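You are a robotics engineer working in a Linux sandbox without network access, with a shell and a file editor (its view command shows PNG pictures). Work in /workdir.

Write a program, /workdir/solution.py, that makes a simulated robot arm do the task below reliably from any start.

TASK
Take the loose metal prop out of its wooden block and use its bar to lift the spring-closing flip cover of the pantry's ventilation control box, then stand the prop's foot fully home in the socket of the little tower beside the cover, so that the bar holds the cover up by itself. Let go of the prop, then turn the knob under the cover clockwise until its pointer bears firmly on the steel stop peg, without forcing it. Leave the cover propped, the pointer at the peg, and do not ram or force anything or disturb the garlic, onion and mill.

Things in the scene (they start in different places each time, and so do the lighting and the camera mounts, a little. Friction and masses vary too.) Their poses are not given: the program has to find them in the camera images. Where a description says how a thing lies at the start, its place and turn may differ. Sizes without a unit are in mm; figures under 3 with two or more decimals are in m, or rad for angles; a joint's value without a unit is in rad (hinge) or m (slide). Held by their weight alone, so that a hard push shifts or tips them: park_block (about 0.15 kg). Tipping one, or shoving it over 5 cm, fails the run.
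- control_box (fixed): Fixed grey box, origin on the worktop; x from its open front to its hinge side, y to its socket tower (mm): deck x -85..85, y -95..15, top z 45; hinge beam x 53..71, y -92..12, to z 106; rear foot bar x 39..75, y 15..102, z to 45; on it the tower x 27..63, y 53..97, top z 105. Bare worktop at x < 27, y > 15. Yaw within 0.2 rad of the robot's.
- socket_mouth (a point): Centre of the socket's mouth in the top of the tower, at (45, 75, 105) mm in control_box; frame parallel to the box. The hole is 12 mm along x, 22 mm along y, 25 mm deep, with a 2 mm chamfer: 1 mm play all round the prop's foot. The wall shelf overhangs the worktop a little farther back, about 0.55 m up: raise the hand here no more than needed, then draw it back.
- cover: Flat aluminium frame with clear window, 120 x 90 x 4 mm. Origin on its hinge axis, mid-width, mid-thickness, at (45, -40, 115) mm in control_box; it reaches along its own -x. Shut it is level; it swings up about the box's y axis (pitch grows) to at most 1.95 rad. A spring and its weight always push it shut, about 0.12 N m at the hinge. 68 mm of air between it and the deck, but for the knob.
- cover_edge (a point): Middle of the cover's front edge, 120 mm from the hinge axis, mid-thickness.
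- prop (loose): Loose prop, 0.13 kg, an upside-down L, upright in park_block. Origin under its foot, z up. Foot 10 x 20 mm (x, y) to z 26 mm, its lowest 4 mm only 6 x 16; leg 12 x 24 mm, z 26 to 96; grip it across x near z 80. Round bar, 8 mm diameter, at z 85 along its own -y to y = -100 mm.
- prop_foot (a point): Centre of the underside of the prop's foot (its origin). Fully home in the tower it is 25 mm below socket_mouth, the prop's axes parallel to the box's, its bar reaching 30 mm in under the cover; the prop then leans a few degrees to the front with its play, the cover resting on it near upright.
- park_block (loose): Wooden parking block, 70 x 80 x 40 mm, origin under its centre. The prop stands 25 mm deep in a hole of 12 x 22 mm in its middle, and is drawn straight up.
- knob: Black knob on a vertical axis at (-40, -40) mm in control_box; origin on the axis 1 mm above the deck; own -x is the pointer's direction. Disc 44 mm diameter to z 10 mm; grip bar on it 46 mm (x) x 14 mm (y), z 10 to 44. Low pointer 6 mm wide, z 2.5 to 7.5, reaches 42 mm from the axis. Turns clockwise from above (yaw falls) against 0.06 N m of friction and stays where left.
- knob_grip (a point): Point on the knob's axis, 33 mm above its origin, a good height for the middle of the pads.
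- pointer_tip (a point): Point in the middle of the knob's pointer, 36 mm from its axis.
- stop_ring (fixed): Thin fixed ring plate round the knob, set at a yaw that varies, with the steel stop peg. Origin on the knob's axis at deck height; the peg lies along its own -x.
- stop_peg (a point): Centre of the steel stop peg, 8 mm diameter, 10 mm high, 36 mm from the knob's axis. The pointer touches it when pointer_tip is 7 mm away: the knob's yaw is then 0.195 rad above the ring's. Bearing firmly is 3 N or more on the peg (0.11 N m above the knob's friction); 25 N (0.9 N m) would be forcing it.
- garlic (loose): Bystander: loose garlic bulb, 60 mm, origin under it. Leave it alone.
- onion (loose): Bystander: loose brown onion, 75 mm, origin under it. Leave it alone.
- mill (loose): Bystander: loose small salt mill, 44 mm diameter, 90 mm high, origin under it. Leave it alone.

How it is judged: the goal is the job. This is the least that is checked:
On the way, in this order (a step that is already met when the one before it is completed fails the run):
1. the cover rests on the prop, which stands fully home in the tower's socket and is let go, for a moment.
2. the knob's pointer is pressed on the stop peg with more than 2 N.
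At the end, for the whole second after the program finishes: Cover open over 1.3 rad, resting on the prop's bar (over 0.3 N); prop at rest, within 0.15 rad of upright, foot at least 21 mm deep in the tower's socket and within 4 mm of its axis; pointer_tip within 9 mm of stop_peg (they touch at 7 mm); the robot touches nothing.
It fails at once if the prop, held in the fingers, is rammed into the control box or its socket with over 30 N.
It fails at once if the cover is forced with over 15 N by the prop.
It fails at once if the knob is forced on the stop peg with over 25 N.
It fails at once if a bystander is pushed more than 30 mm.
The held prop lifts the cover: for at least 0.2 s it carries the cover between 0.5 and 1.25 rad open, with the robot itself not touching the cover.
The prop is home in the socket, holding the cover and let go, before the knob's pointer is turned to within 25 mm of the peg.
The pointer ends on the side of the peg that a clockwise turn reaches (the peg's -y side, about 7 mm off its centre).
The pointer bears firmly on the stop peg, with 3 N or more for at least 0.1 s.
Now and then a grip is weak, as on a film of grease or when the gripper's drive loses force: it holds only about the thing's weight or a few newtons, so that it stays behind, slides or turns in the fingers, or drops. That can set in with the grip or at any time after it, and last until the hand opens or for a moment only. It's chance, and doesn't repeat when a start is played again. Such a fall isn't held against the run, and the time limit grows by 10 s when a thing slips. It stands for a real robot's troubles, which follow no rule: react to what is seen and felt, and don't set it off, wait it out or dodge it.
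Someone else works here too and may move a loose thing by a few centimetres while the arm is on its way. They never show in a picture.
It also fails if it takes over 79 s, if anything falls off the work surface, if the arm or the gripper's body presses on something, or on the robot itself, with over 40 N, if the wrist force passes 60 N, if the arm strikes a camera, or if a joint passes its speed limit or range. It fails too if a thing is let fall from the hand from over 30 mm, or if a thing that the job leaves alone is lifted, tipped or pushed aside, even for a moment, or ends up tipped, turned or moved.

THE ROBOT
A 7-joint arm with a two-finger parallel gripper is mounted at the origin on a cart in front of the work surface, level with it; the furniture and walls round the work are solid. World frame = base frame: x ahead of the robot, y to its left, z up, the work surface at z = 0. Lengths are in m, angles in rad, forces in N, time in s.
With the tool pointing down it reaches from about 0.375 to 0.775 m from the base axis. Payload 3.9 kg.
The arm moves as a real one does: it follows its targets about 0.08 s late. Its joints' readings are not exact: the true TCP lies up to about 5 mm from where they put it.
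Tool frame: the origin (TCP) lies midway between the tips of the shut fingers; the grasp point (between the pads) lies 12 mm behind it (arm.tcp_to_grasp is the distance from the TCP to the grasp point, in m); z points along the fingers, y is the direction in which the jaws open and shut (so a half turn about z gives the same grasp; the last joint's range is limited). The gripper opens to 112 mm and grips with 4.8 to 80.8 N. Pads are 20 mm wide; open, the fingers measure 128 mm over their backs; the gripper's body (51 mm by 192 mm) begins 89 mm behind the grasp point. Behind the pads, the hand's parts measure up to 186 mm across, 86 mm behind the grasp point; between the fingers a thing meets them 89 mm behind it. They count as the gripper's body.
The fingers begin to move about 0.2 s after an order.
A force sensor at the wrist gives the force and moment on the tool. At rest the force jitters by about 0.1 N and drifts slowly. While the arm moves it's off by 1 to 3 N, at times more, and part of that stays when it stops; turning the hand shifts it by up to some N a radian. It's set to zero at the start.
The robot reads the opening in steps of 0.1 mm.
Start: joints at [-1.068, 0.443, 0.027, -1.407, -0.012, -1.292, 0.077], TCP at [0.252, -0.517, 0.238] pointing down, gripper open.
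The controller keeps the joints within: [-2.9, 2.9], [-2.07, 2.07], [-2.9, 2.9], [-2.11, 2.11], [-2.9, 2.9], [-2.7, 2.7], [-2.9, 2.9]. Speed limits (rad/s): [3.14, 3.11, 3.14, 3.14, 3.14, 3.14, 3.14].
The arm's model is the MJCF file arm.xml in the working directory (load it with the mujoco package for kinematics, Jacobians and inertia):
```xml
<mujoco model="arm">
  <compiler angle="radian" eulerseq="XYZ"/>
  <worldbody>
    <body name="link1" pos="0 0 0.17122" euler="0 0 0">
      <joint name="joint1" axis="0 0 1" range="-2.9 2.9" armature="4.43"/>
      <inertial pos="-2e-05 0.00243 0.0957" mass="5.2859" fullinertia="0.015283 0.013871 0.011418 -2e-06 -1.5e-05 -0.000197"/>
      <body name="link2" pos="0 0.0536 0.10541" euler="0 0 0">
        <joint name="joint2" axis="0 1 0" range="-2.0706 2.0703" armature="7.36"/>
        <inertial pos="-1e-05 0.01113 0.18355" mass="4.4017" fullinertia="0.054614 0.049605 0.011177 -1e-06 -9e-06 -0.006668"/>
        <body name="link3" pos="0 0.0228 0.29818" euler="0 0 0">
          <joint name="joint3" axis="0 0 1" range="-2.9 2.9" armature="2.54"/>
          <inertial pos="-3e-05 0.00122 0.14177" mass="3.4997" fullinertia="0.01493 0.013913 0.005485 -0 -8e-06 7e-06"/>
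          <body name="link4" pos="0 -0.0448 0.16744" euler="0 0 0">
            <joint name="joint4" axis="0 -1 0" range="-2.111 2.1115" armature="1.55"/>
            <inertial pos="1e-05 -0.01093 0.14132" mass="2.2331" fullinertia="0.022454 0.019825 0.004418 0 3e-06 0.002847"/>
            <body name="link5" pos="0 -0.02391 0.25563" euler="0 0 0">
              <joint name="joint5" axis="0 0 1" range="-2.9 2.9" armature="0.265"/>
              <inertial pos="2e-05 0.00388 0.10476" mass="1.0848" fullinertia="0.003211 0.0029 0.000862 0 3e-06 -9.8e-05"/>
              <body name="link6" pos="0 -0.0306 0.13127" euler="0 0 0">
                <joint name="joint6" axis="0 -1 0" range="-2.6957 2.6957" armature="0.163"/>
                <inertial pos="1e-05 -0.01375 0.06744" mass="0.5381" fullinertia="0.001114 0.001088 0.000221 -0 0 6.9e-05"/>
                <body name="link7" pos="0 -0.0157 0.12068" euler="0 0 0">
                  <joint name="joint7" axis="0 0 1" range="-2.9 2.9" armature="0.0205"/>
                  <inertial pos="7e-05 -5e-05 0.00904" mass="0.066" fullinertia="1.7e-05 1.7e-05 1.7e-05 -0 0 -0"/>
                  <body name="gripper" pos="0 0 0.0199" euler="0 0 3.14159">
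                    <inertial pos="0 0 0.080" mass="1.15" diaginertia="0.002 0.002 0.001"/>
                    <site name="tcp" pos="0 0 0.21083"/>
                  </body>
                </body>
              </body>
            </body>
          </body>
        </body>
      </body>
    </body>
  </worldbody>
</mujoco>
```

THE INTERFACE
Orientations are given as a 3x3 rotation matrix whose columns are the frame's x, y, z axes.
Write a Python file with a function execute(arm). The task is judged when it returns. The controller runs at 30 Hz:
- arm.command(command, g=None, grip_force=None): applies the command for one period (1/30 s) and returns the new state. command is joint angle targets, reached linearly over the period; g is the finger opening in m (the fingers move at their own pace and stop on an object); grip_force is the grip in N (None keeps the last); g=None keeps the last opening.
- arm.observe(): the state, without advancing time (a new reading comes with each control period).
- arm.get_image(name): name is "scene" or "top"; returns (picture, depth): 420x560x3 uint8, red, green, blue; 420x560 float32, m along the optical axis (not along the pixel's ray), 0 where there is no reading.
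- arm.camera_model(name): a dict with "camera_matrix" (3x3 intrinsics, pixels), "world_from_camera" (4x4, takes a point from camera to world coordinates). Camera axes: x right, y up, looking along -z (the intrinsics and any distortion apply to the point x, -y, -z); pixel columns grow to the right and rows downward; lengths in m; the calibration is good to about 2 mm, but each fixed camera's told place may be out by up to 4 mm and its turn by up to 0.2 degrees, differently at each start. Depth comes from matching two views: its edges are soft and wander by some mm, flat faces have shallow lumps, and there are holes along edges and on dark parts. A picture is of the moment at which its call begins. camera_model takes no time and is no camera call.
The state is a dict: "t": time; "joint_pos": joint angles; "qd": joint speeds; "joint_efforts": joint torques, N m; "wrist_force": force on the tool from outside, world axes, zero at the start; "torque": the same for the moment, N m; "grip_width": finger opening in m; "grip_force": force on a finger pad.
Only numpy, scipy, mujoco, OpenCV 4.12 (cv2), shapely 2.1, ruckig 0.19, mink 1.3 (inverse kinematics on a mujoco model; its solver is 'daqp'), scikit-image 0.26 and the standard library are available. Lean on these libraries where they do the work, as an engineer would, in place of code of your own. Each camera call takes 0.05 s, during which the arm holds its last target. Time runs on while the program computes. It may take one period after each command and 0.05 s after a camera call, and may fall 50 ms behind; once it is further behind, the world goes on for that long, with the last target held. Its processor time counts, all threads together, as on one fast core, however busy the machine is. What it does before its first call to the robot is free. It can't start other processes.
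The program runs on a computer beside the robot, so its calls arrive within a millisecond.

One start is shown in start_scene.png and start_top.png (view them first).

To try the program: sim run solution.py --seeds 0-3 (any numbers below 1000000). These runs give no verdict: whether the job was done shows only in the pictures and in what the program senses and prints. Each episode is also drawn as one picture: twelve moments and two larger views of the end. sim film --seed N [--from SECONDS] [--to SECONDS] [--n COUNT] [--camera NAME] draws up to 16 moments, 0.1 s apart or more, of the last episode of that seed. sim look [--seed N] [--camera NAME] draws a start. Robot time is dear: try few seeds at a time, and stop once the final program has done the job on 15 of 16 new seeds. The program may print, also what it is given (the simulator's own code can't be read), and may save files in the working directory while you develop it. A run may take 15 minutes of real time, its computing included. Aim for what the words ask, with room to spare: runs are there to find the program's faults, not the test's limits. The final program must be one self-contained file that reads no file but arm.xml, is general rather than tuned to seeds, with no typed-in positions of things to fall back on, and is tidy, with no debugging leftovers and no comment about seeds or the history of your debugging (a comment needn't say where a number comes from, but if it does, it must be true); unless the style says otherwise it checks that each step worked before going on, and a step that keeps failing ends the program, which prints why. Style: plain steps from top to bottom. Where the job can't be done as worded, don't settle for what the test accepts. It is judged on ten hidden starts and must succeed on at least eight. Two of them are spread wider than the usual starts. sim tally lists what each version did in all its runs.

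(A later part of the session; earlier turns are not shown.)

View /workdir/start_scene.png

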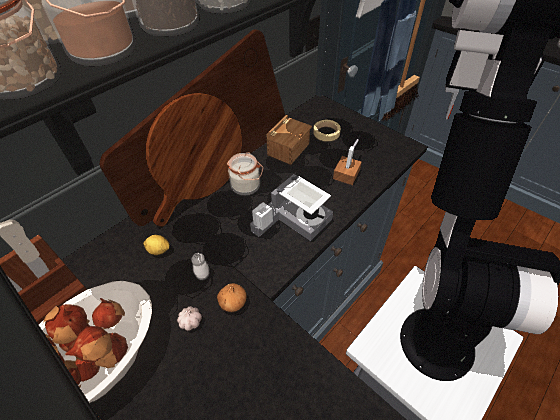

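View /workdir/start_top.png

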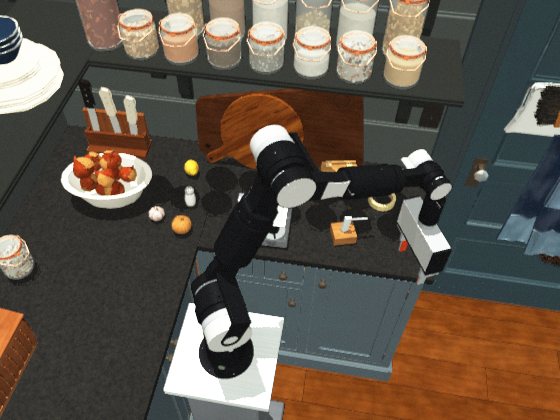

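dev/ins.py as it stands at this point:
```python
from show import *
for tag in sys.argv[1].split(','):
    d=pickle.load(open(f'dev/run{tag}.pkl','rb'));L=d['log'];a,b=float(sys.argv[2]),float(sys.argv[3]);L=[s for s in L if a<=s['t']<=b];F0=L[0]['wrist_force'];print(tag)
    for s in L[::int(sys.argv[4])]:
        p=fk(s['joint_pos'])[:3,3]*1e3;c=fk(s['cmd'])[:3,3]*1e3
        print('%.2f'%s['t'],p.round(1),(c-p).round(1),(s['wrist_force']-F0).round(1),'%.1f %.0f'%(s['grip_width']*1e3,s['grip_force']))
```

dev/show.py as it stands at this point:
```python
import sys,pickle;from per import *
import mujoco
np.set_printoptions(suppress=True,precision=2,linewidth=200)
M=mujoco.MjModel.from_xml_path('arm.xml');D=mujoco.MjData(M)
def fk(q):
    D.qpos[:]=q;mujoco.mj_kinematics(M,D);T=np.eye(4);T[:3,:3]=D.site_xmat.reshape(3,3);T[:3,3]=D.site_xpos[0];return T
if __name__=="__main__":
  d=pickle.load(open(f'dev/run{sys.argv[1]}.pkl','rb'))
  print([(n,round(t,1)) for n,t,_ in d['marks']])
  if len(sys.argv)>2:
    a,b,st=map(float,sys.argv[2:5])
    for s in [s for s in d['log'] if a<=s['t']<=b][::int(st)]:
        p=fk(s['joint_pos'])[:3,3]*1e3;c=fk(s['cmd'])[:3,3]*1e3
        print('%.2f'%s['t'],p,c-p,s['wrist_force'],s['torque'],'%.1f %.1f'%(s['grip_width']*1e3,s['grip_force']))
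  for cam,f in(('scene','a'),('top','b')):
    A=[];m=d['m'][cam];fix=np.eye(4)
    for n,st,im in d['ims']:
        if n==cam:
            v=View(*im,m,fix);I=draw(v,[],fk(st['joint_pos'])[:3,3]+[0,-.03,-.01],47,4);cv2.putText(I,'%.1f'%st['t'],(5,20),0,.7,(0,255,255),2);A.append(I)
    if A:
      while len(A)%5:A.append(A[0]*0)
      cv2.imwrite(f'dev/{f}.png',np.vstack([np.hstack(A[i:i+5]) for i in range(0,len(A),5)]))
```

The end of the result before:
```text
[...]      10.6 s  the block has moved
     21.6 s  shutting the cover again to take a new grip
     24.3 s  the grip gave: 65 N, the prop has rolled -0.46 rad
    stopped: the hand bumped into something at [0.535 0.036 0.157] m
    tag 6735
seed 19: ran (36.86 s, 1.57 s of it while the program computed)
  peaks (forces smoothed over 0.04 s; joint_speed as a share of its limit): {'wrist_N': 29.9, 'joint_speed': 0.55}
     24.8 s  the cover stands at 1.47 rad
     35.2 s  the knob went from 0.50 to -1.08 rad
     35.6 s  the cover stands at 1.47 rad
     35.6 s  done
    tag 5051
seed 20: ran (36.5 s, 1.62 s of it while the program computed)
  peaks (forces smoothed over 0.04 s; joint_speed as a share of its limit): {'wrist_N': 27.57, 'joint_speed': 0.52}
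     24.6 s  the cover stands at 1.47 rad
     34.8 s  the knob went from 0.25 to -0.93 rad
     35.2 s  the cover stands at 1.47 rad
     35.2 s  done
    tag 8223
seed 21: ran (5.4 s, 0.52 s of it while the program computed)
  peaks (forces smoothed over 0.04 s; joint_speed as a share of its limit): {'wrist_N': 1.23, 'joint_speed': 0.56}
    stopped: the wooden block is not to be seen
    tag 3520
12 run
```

```bash
cd /workdir; python dev/ins.py 6735 3.8 7 2;python dev/ins.py 6735 7 16 4; python dev/ins.py 6735 19.8 27 4; python dev/show.py 3520; cp dev/a.png dev/c.png; python dev/show.py 6735; python - <<'E'
import cv2,numpy as np
cv2.imwrite('dev/a.png',np.vstack([cv2.imread('dev/a.png'),cv2.imread('dev/c.png')]))
E
```

View /workdir/dev/a.png

View /workdir/dev/b.png

```text
6735
3.83 [ 536.  -373.2  114.9] [  0.1   2.5 -11.7] [0. 0. 0.] 90.0 0
3.89 [ 535.2 -373.4  106.6] [  0.9   2.6 -10. ] [-0.3  0.2 -0.3] 90.0 0
3.96 [ 534.5 -373.7   98.6] [ 1.6  3.  -8.6] [-0.2 -0.3 -1.1] 90.0 0
4.03 [ 534.4 -373.6   91. ] [ 1.8  2.8 -7.7] [-0.5  0.2 -0.5] 90.0 0
4.09 [ 534.7 -373.    84. ] [ 1.5  2.3 -6.6] [ 0.6  0.7 -0.4] 90.0 0
4.16 [ 535.1 -372.2   77.6] [ 1.2  1.5 -4.6] [ 0.5  0.8 -0.9] 90.0 0
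4.22 [ 535.4 -371.5   72.7] [ 1.   0.8 -2.2] [ 0.5  0.2 -1.6] 90.0 0
4.29 [ 535.6 -370.9   69.9] [ 0.7  0.3 -0.2] [ 0. -0. -1.] 90.0 0
4.36 [ 535.9 -370.7   69.1] [0.4 0.  0.6] [-0.   0.3 -0.6] 90.0 0
4.42 [ 536.1 -370.7   69.1] [ 0.2 -0.   0.6] [ 0.1  0.2 -0.5] 90.0 0
4.49 [ 536.2 -370.6   69.1] [ 0.2 -0.1  0.6] [ 0.2  0.3 -0.3] 90.0 0
4.68 [ 536.2 -370.5   69.1] [ 0.1 -0.2  0.6] [ 0.1  0.2 -0.4] 90.0 0
4.75 [ 536.2 -370.5   69.1] [ 0.1 -0.2  0.6] [-0.1  0.1 -0.2] 90.0 0
4.82 [ 536.2 -370.5   69.1] [ 0.1 -0.2  0.6] [-0.1  0.2 -0.4] 90.0 0
4.88 [ 536.2 -370.5   69.1] [ 0.1 -0.2  0.6] [ 0.   0.1 -0.2] 85.8 0
4.95 [ 536.2 -370.5   69.1] [ 0.1 -0.2  0.6] [ 0.1  0.3 -0.4] 78.4 0
5.02 [ 536.2 -370.5   69.1] [ 0.1 -0.2  0.6] [ 0.1  0.1 -0.4] 70.4 0
5.08 [ 536.2 -370.5   69.1] [ 0.1 -0.2  0.6] [ 0.2  0.2 -0.5] 62.1 0
5.15 [ 536.2 -370.5   69.1] [ 0.1 -0.2  0.6] [0.2 0.5 0.2] 53.8 0
5.22 [ 536.2 -370.5   69.1] [ 0.1 -0.2  0.6] [ 0.1  0.2 -0.2] 45.4 0
5.28 [ 536.3 -370.5   69.1] [ 0.1 -0.2  0.6] [0.2 1.7 3.7] 37.1 2
5.35 [ 537.3 -369.8   69.7] [-1.  -0.9  0. ] [ 4.3  5.7 16.4] 28.9 5
5.42 [ 537.9 -369.7   69.9] [-1.6 -1.  -0.2] [-0.7  0.1 30.9] 21.0 46
5.48 [ 537.5 -370.2   70.3] [-1.2 -0.5 -0.6] [-7.3  1.1 30.9] 18.7 60
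5.55 [ 537.2 -370.5   70.4] [-0.9 -0.2 -0.7] [-6.3  2.  30.4] 18.5 59
5.62 [ 537.2 -370.5   70.4] [-0.9 -0.2 -0.7] [-6.2  2.  30.1] 18.5 59
5.68 [ 537.2 -370.5   70.4] [-0.9 -0.2 -0.7] [-6.3  2.  30.2] 18.5 59
5.75 [ 537.2 -370.5   70.4] [-0.9 -0.2 -0.7] [-6.3  2.  30.2] 18.5 59
5.82 [ 537.2 -370.5   70.4] [-0.9 -0.2 -0.7] [-6.3  2.  30.2] 18.5 59
5.88 [ 537.2 -370.5   70.4] [-0.9 -0.2 -0.7] [-6.3  2.  30.2] 18.5 59
5.95 [ 537.6 -370.1   70.4] [-1.2 -0.6 -0.7] [ 3.8  6.7 24.2] 20.1 9
6.02 [ 537.2 -370.1   70. ] [-0.9 -0.6 -0.3] [1.9 1.2 0.5] 26.3 0
6.08 [ 537.1 -370.1   69.9] [-0.8 -0.6 -0.2] [ 0.4  1.2 -0.8] 34.1 0
6.15 [ 537.1 -370.1   69.9] [-0.8 -0.6 -0.2] [ 0.4  0.7 -0.7] 42.3 0
6.22 [ 536.8 -370.4   69.8] [-0.4 -0.3 -0.1] [ 0.4  0.5 -0.6] 50.5 0
6.28 [ 536.6 -370.5   69.7] [-0.3 -0.2 -0.1] [ 0.4  0.3 -0.5] 57.4 0
6.35 [ 536.5 -370.6   69.7] [-0.1 -0.1 -0. ] [ 0.2  0.2 -0.5] 59.4 0
6.42 [ 536.4 -370.6   69.6] [-0.  -0.1  0. ] [ 0.2  0.1 -0.6] 59.8 0
6.48 [ 536.3 -370.7   69.6] [0.  0.  0.1] [ 0.4  0.1 -0.4] 60.0 0
6.55 [ 536.2 -370.7   69.6] [0.1 0.  0.1] [ 0.3  0.1 -0.4] 60.0 0
6.62 [ 536.2 -370.7   69.6] [0.1 0.1 0.1] [ 0.3  0.1 -0.5] 60.0 0
6.68 [ 536.2 -370.8   69.6] [0.2 0.1 0.1] [ 0.3  0.  -0.5] 60.0 0
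6.87 [ 536.2 -370.8   69.6] [0.2 0.1 0.1] [ 0.4 -0.  -0.5] 60.0 0
6.93 [ 536.2 -370.8   69.6] [0.2 0.1 0.1] [ 0.5  0.3 -0.5] 60.0 0
7.00 [ 535.4 -371.3   69.3] [0.9 0.6 0.5] [ 0.3  0.2 -0.3] 60.0 0
6735
7.00 [ 535.4 -371.3   69.3] [0.9 0.6 0.5] [0. 0. 0.] 60.0 0
7.13 [ 534.1 -371.4   70.7] [ 2.2  0.7 -0.5] [-0.5  0.6 -0.2] 60.0 0
7.27 [ 534.7 -372.    71.4] [ 1.6  1.3 -0.8] [-0.5 -0.   0.3] 60.0 0
7.40 [ 535.2 -371.8   71.5] [ 1.1  1.1 -0.5] [ 0.1  0.5 -0.5] 60.0 0
7.53 [ 535.8 -371.3   71.4] [ 0.5  0.6 -0.3] [-0.   0.4 -0.3] 60.0 0
7.67 [ 535.6 -371.2   71.2] [ 0.7  0.5 -0.1] [-0.1  0.3 -0.4] 60.0 0
7.92 [ 535.8 -371.3   71.5] [ 0.5  0.6 -0.4] [-0.3  0.4 -0.5] 60.0 0
8.06 [ 535.8 -371.4   71.4] [ 0.5  0.6 -0.3] [-0.2  0.3 -0.4] 58.6 0
8.19 [ 535.8 -371.2   70.8] [0.6 0.5 0.3] [-0.6  0.4 -0.3] 44.4 0
8.32 [ 536.3 -370.6   70.8] [ 0.  -0.2  0.3] [0.  1.6 2.1] 28.0 1
8.46 [ 536.4 -371.6   71.5] [-0.1  0.9 -0.4] [-5.  -6.5 20.2] 12.1 57
8.59 [ 537.  -371.3   71.9] [-0.7  0.6 -0.8] [-1.1  1.9 17.1] 11.8 64
8.72 [ 537.  -371.3   71.9] [-0.7  0.6 -0.8] [-1.1  1.9 16.8] 11.8 64
8.86 [ 537.  -371.3   71.9] [-0.7  0.6 -0.6] [-1.1  2.  17. ] 11.8 64
8.99 [ 536.9 -371.3   72.1] [-0.6  0.5  3. ] [-0.9 -0.6 10.5] 11.8 64
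9.12 [ 536.1 -369.6   73.5] [ 0.2 -1.3 10.1] [ 0.1 -0.4 -2.4] 11.6 64
9.26 [ 535.7 -368.5   81.6] [ 0.6 -2.3 -0.4] [0.2 1.4 0.6] 11.6 64
9.39 [ 538.1 -372.2   79.8] [-1.8  1.4 -6.4] [0.  0.1 0.2] 11.6 64
9.53 [ 538.1 -372.    77.9] [-1.8  1.3 -5.1] [0.  2.6 9.3] 11.6 64
9.66 [ 538.1 -372.    77.9] [-1.8  1.3 -4.4] [0.1 2.5 8.9] 11.6 64
9.79 [ 538.  -372.1   77.7] [-1.7  1.3 -4.2] [-0.2  1.3 -0.5] 13.1 1
9.93 [ 537.4 -371.8   76.6] [-1.1  1.  -3.1] [-0.1  0.1  0.1] 27.2 0
10.06 [ 536.7 -371.1   74.8] [-0.4  0.4 -1.3] [-0.3  0.4 -0.2] 43.8 0
10.19 [ 536.7 -370.6   74. ] [-0.4 -0.2 -0.5] [-0.   0.5 -0.3] 57.9 0
10.32 [ 536.7 -370.4   73.6] [-0.4 -0.4 -0.2] [-0.3  0.5 -0. ] 59.9 0
10.46 [ 536.7 -370.3   73.5] [-0.4 -0.4 -0.1] [-0.2  0.4 -0.2] 60.0 0
10.73 [ 536.7 -370.3   73.5] [-0.4 -0.5  0. ] [-0.2  0.6 -0.3] 60.0 0
10.87 [ 536.7 -370.3   73.5] [-0.1  0.   3.1] [-0.   0.4 -0.4] 60.0 0
11.00 [ 533.8 -369.9   79.2] [ 4.4  2.1 11.6] [-0.5 -0.4 -2.4] 60.0 0
11.13 [ 535.8 -367.5   98.6] [ 4.9  4.  15.1] [-0.3  0.5 -1.3] 60.0 0
11.27 [ 540.2 -363.4  120.2] [2.3 2.7 8.6] [0.6 1.  1.1] 60.0 0
11.40 [ 542.1 -360.8  129.9] [0.8 0.7 2.6] [-0.6  0.9  0.2] 60.0 0
11.53 [ 541.9 -360.5  131.4] [1.  0.5 0.8] [-0.6  0.8 -0.8] 60.0 0
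11.67 [ 541.9 -360.4  131.1] [ 1.1  0.4 -3.4] [-0.7  0.9 -0.1] 60.0 0
11.80 [ 543.9 -361.6  125.2] [-0.9  1.7 -9. ] [-0.3  1.2 -0.1] 60.0 0
11.93 [ 542.9 -361.3  110.7] [ 0.2  1.4 -7.8] [-1.   1.6 -1.4] 60.0 0
12.07 [ 542.6 -360.7   96.4] [ 0.5  0.9 -6.8] [-0.2  0.8 -0.5] 60.0 0
12.20 [ 542.9 -360.    83.2] [ 0.3  0.3 -5.4] [-0.4  0.6 -1.1] 60.0 0
12.33 [ 542.8 -359.5   73.9] [ 0.4 -0.2 -1. ] [-0.9  0.9 -1.2] 60.0 0
12.47 [ 543.  -359.5   72. ] [ 0.1 -0.2  0.6] [-0.6  0.9 -0.3] 60.0 0
12.73 [ 543.1 -359.4   72. ] [ 0.  -0.2  0.6] [-0.7  1.  -0.5] 60.0 0
12.87 [ 543.1 -359.4   72. ] [ 0.  -0.3  0.6] [-0.5  0.9 -0.5] 60.0 0
13.00 [ 543.1 -359.4   72. ] [ 0.  -0.3  0.6] [-0.7  1.  -0.5] 52.3 0
13.13 [ 543.1 -359.4   72. ] [ 0.  -0.3  0.6] [-0.7  1.  -0.6] 36.2 0
13.27 [ 543.1 -359.4   72. ] [ 0.  -0.3  0.6] [-0.5  1.1 -0.6] 19.7 0
13.40 [ 543.3 -359.4   71.9] [-0.1 -0.3  0.6] [-0.6  0.6 -1.5] 11.8 65
13.53 [ 543.3 -359.4   71.9] [-0.1 -0.3  0.6] [-0.5  0.9 -1.5] 11.6 65
13.67 [ 543.3 -359.4   71.9] [-0.1 -0.3  0.6] [-0.8  0.7 -1.5] 11.6 65
13.80 [ 543.3 -359.4   71.9] [-0.1 -0.3  2.1] [-0.6  0.8 -1.4] 11.6 65
13.93 [ 542.7 -358.9   72.6] [ 0.5 -0.9  7.9] [-0.1  0.5 -3. ] 11.6 65
14.07 [ 541.6 -357.5   80.9] [ 1.5 -2.2  8.8] [-1.  -0.1 -1.8] 11.6 65
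14.20 [ 543.2 -358.2   93. ] [-0.2 -1.6  6. ] [-0.1  0.3 -1.9] 11.6 65
14.33 [ 543.1 -359.2  103.3] [-0.1 -0.6  5.1] [-0.5  0.6 -2.1] 11.6 65
14.47 [ 543.  -359.8  112.4] [-0.  -0.1  3.1] [-0.5  0.5 -1.5] 11.6 65
14.60 [ 543.1 -360.2  117.4] [-0.1  0.3  0. ] [-0.4  1.  -1.6] 11.6 65
14.73 [ 542.9 -360.2  117.9] [ 0.1  0.3 -0.4] [-0.6  0.8 -2.2] 11.6 65
14.97 [ 542.9 -360.3  117.9] [ 0.1  0.3 -0.4] [-0.5  0.7 -2. ] 11.6 65
15.32 [ 543.  -360.1  117.9] [-0.3  0.2  0.1] [-0.3  1.  -2.1] 11.6 65
15.45 [ 544.1 -358.2  119.2] [-3.8 -1.8  2.2] [ 0.5  1.1 -1.6] 11.6 65
15.58 [ 541.5 -356.1  123.6] [-6.6 -3.8  5.5] [ 0.6  0.7 -2.6] 11.6 65
15.72 [ 535.2 -356.3  133. ] [-7.2 -3.3  6. ] [ 1.  -0.1 -2.4] 11.6 65
15.85 [ 528.1 -356.5  144. ] [-6.7 -2.5  4.9] [-0.7  0.1 -1.1] 11.6 65
15.98 [ 521.5 -356.2  154.4] [-6.4 -2.   4.2] [ 0.  -0.9 -0.7] 11.6 65
6735
19.86 [520.   73.7  76.6] [ 0.4 -0.5  0.7] [0. 0. 0.] 11.6 65
20.22 [520.   73.7  76.6] [ 0.5 -0.1  0.1] [ 0.  -0.1  0.1] 11.6 65
20.35 [521.5  73.6  76.1] [-0.   3.7 -4.7] [ 0.5 -0.5  0.7] 11.6 65
20.48 [523.2  78.7  69.1] [-0.4  4.  -6.9] [-0.2  0.5  0.2] 11.6 65
20.62 [522.5  82.3  59.8] [-0.5 -3.6 -2. ] [-0.3  1.2 -0.9] 11.6 65
20.75 [521.4  76.   57.1] [-1.9 -9.3  1. ] [ 1.1  1.3 -0. ] 11.6 65
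20.88 [517.2  65.3  57.7] [ -0.5 -10.8   0.8] [ 0.  15.1 -1.5] 11.6 65
21.02 [516.6  65.   58.4] [ 4.7 11.  -0.6] [-0.6  4.3 -0.9] 11.6 65
21.15 [520.5  74.4  57.6] [1.  1.5 0.2] [0.1 0.8 0.3] 11.6 65
21.58 [521.1  75.3  57.4] [0.4 0.6 0.4] [0. 0. 0.] 11.6 65
21.72 [521.1  75.6  57.4] [ 0.  -0.4  0.4] [-0.1  0.   0. ] 11.6 65
21.85 [521.1  75.6  57.4] [-0.4 -2.   0.5] [-0.   0.   0.1] 11.6 65
21.98 [520.9  75.1  57.2] [-0.3 -2.   0.6] [-0.2  0.3 -0.3] 11.6 65
22.12 [520.6  74.   57. ] [-0.1 -0.8  0.8] [-0.2  0.  -0.1] 11.6 65
22.57 [520.3  72.9  57.3] [0.3 0.3 0.6] [ 0.   0.1 -0.2] 11.6 65
22.71 [520.   73.2  57.5] [0.6 0.4 3.4] [ 0.1  0.2 -0.7] 11.6 65
22.84 [519.6  74.3  63.5] [1.2 0.8 8.9] [-0.3  0.2 -1.2] 11.6 65
22.98 [520.3  76.1  78.9] [0.7 1.1 9.5] [-0.1  0.9  0.2] 11.6 65
23.11 [521.   78.1  96.2] [0.3 1.4 8.3] [ 0.3  0.8 -0.9] 11.6 65
23.24 [521.3  80.2 112.5] [0.2 1.4 8.1] [-0.6  0.2 -0.1] 11.6 65
23.38 [521.5  82.5 128.5] [0.3 1.4 8.1] [ 0.1  0.3 -0.3] 11.6 65
23.51 [521.8  84.7 144. ] [0.2 1.1 5.8] [-0.8  0.5  0.7] 11.6 65
23.64 [522.1  85.9 153.7] [0.  0.4 0.7] [-0.1  0.4  1.2] 11.6 65
23.77 [522.1  86.1 155.1] [ 0.1  0.3 -0.5] [0.2 0.4 0.4] 11.6 65
23.91 [522.1  86.1 155.1] [ 0.1  0.3 -0.5] [0.1 0.5 0.2] 11.6 65
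24.38 [522.   86.6 155.2] [ 0.  -0.2 -0.6] [0.2 0.2 0.2] 11.6 65
24.51 [521.7  86.6 155.8] [-0.2 -0.5 -1.6] [0.1 0.1 0.7] 11.6 65
24.64 [519.8  86.2 155. ] [-0.1 -0.7 -1.8] [-0.1  0.5  0.6] 11.6 65
24.77 [518.2  85.1 153.1] [-0.5 -0.4 -0.9] [0.2 0.5 0.9] 11.6 65
24.91 [516.4  83.9 151.6] [-0.7 -0.  -0.2] [0.4 0.8 0.1] 11.6 65
25.04 [514.8  83.  150.9] [-1.1  0.1 -0.2] [0.6 0.4 0.4] 11.6 65
25.18 [512.9  82.2 150.3] [-1.1  0.1 -0.2] [0.6 0.5 0.3] 11.6 65
25.31 [511.2  81.7 149.7] [-0.8  0.1  0.2] [0.1 0.8 0.1] 11.6 65
25.44 [510.3  81.2 149.1] [-0.2  0.5  0.7] [ 0.   0.5 -0.2] 11.6 65
25.57 [510.2  81.4 149.4] [-0.2  0.3  0.3] [0.2 0.4 0.4] 11.6 65
25.71 [510.2  81.4 149.4] [-0.1  0.3  0.4] [0.1 0.4 0.4] 11.6 65
26.16 [510.2  81.4 149.4] [-0.   0.1  0.3] [-0.   0.5  0.4] 11.6 65
26.29 [510.7  81.3 149.7] [ 2.2 -3.3  0. ] [-0.2  0.5  0.3] 11.6 65
26.43 [515.1  76.6 148.9] [ 4.6 -7.3  0.6] [ 0.4  0.5 -0.3] 11.6 65
26.56 [523.2  65.8 149.1] [ 4.3 -6.5  0.3] [-0.5 -0.1 -0.4] 11.6 65
26.69 [531.4  54.7 149.4] [ 4.  -5.6 -0.2] [ 0.  -0.3 -0. ] 11.6 65
26.82 [539.   44.9 149.4] [ 4.2 -5.8 -0.4] [-0.1  7.6 -5.4] 11.6 65
26.96 [542.8  41.7 149.7] [-7.4  7.4 -0.5] [  2.9   6.5 -10.8] 11.8 65
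[]
[]
```

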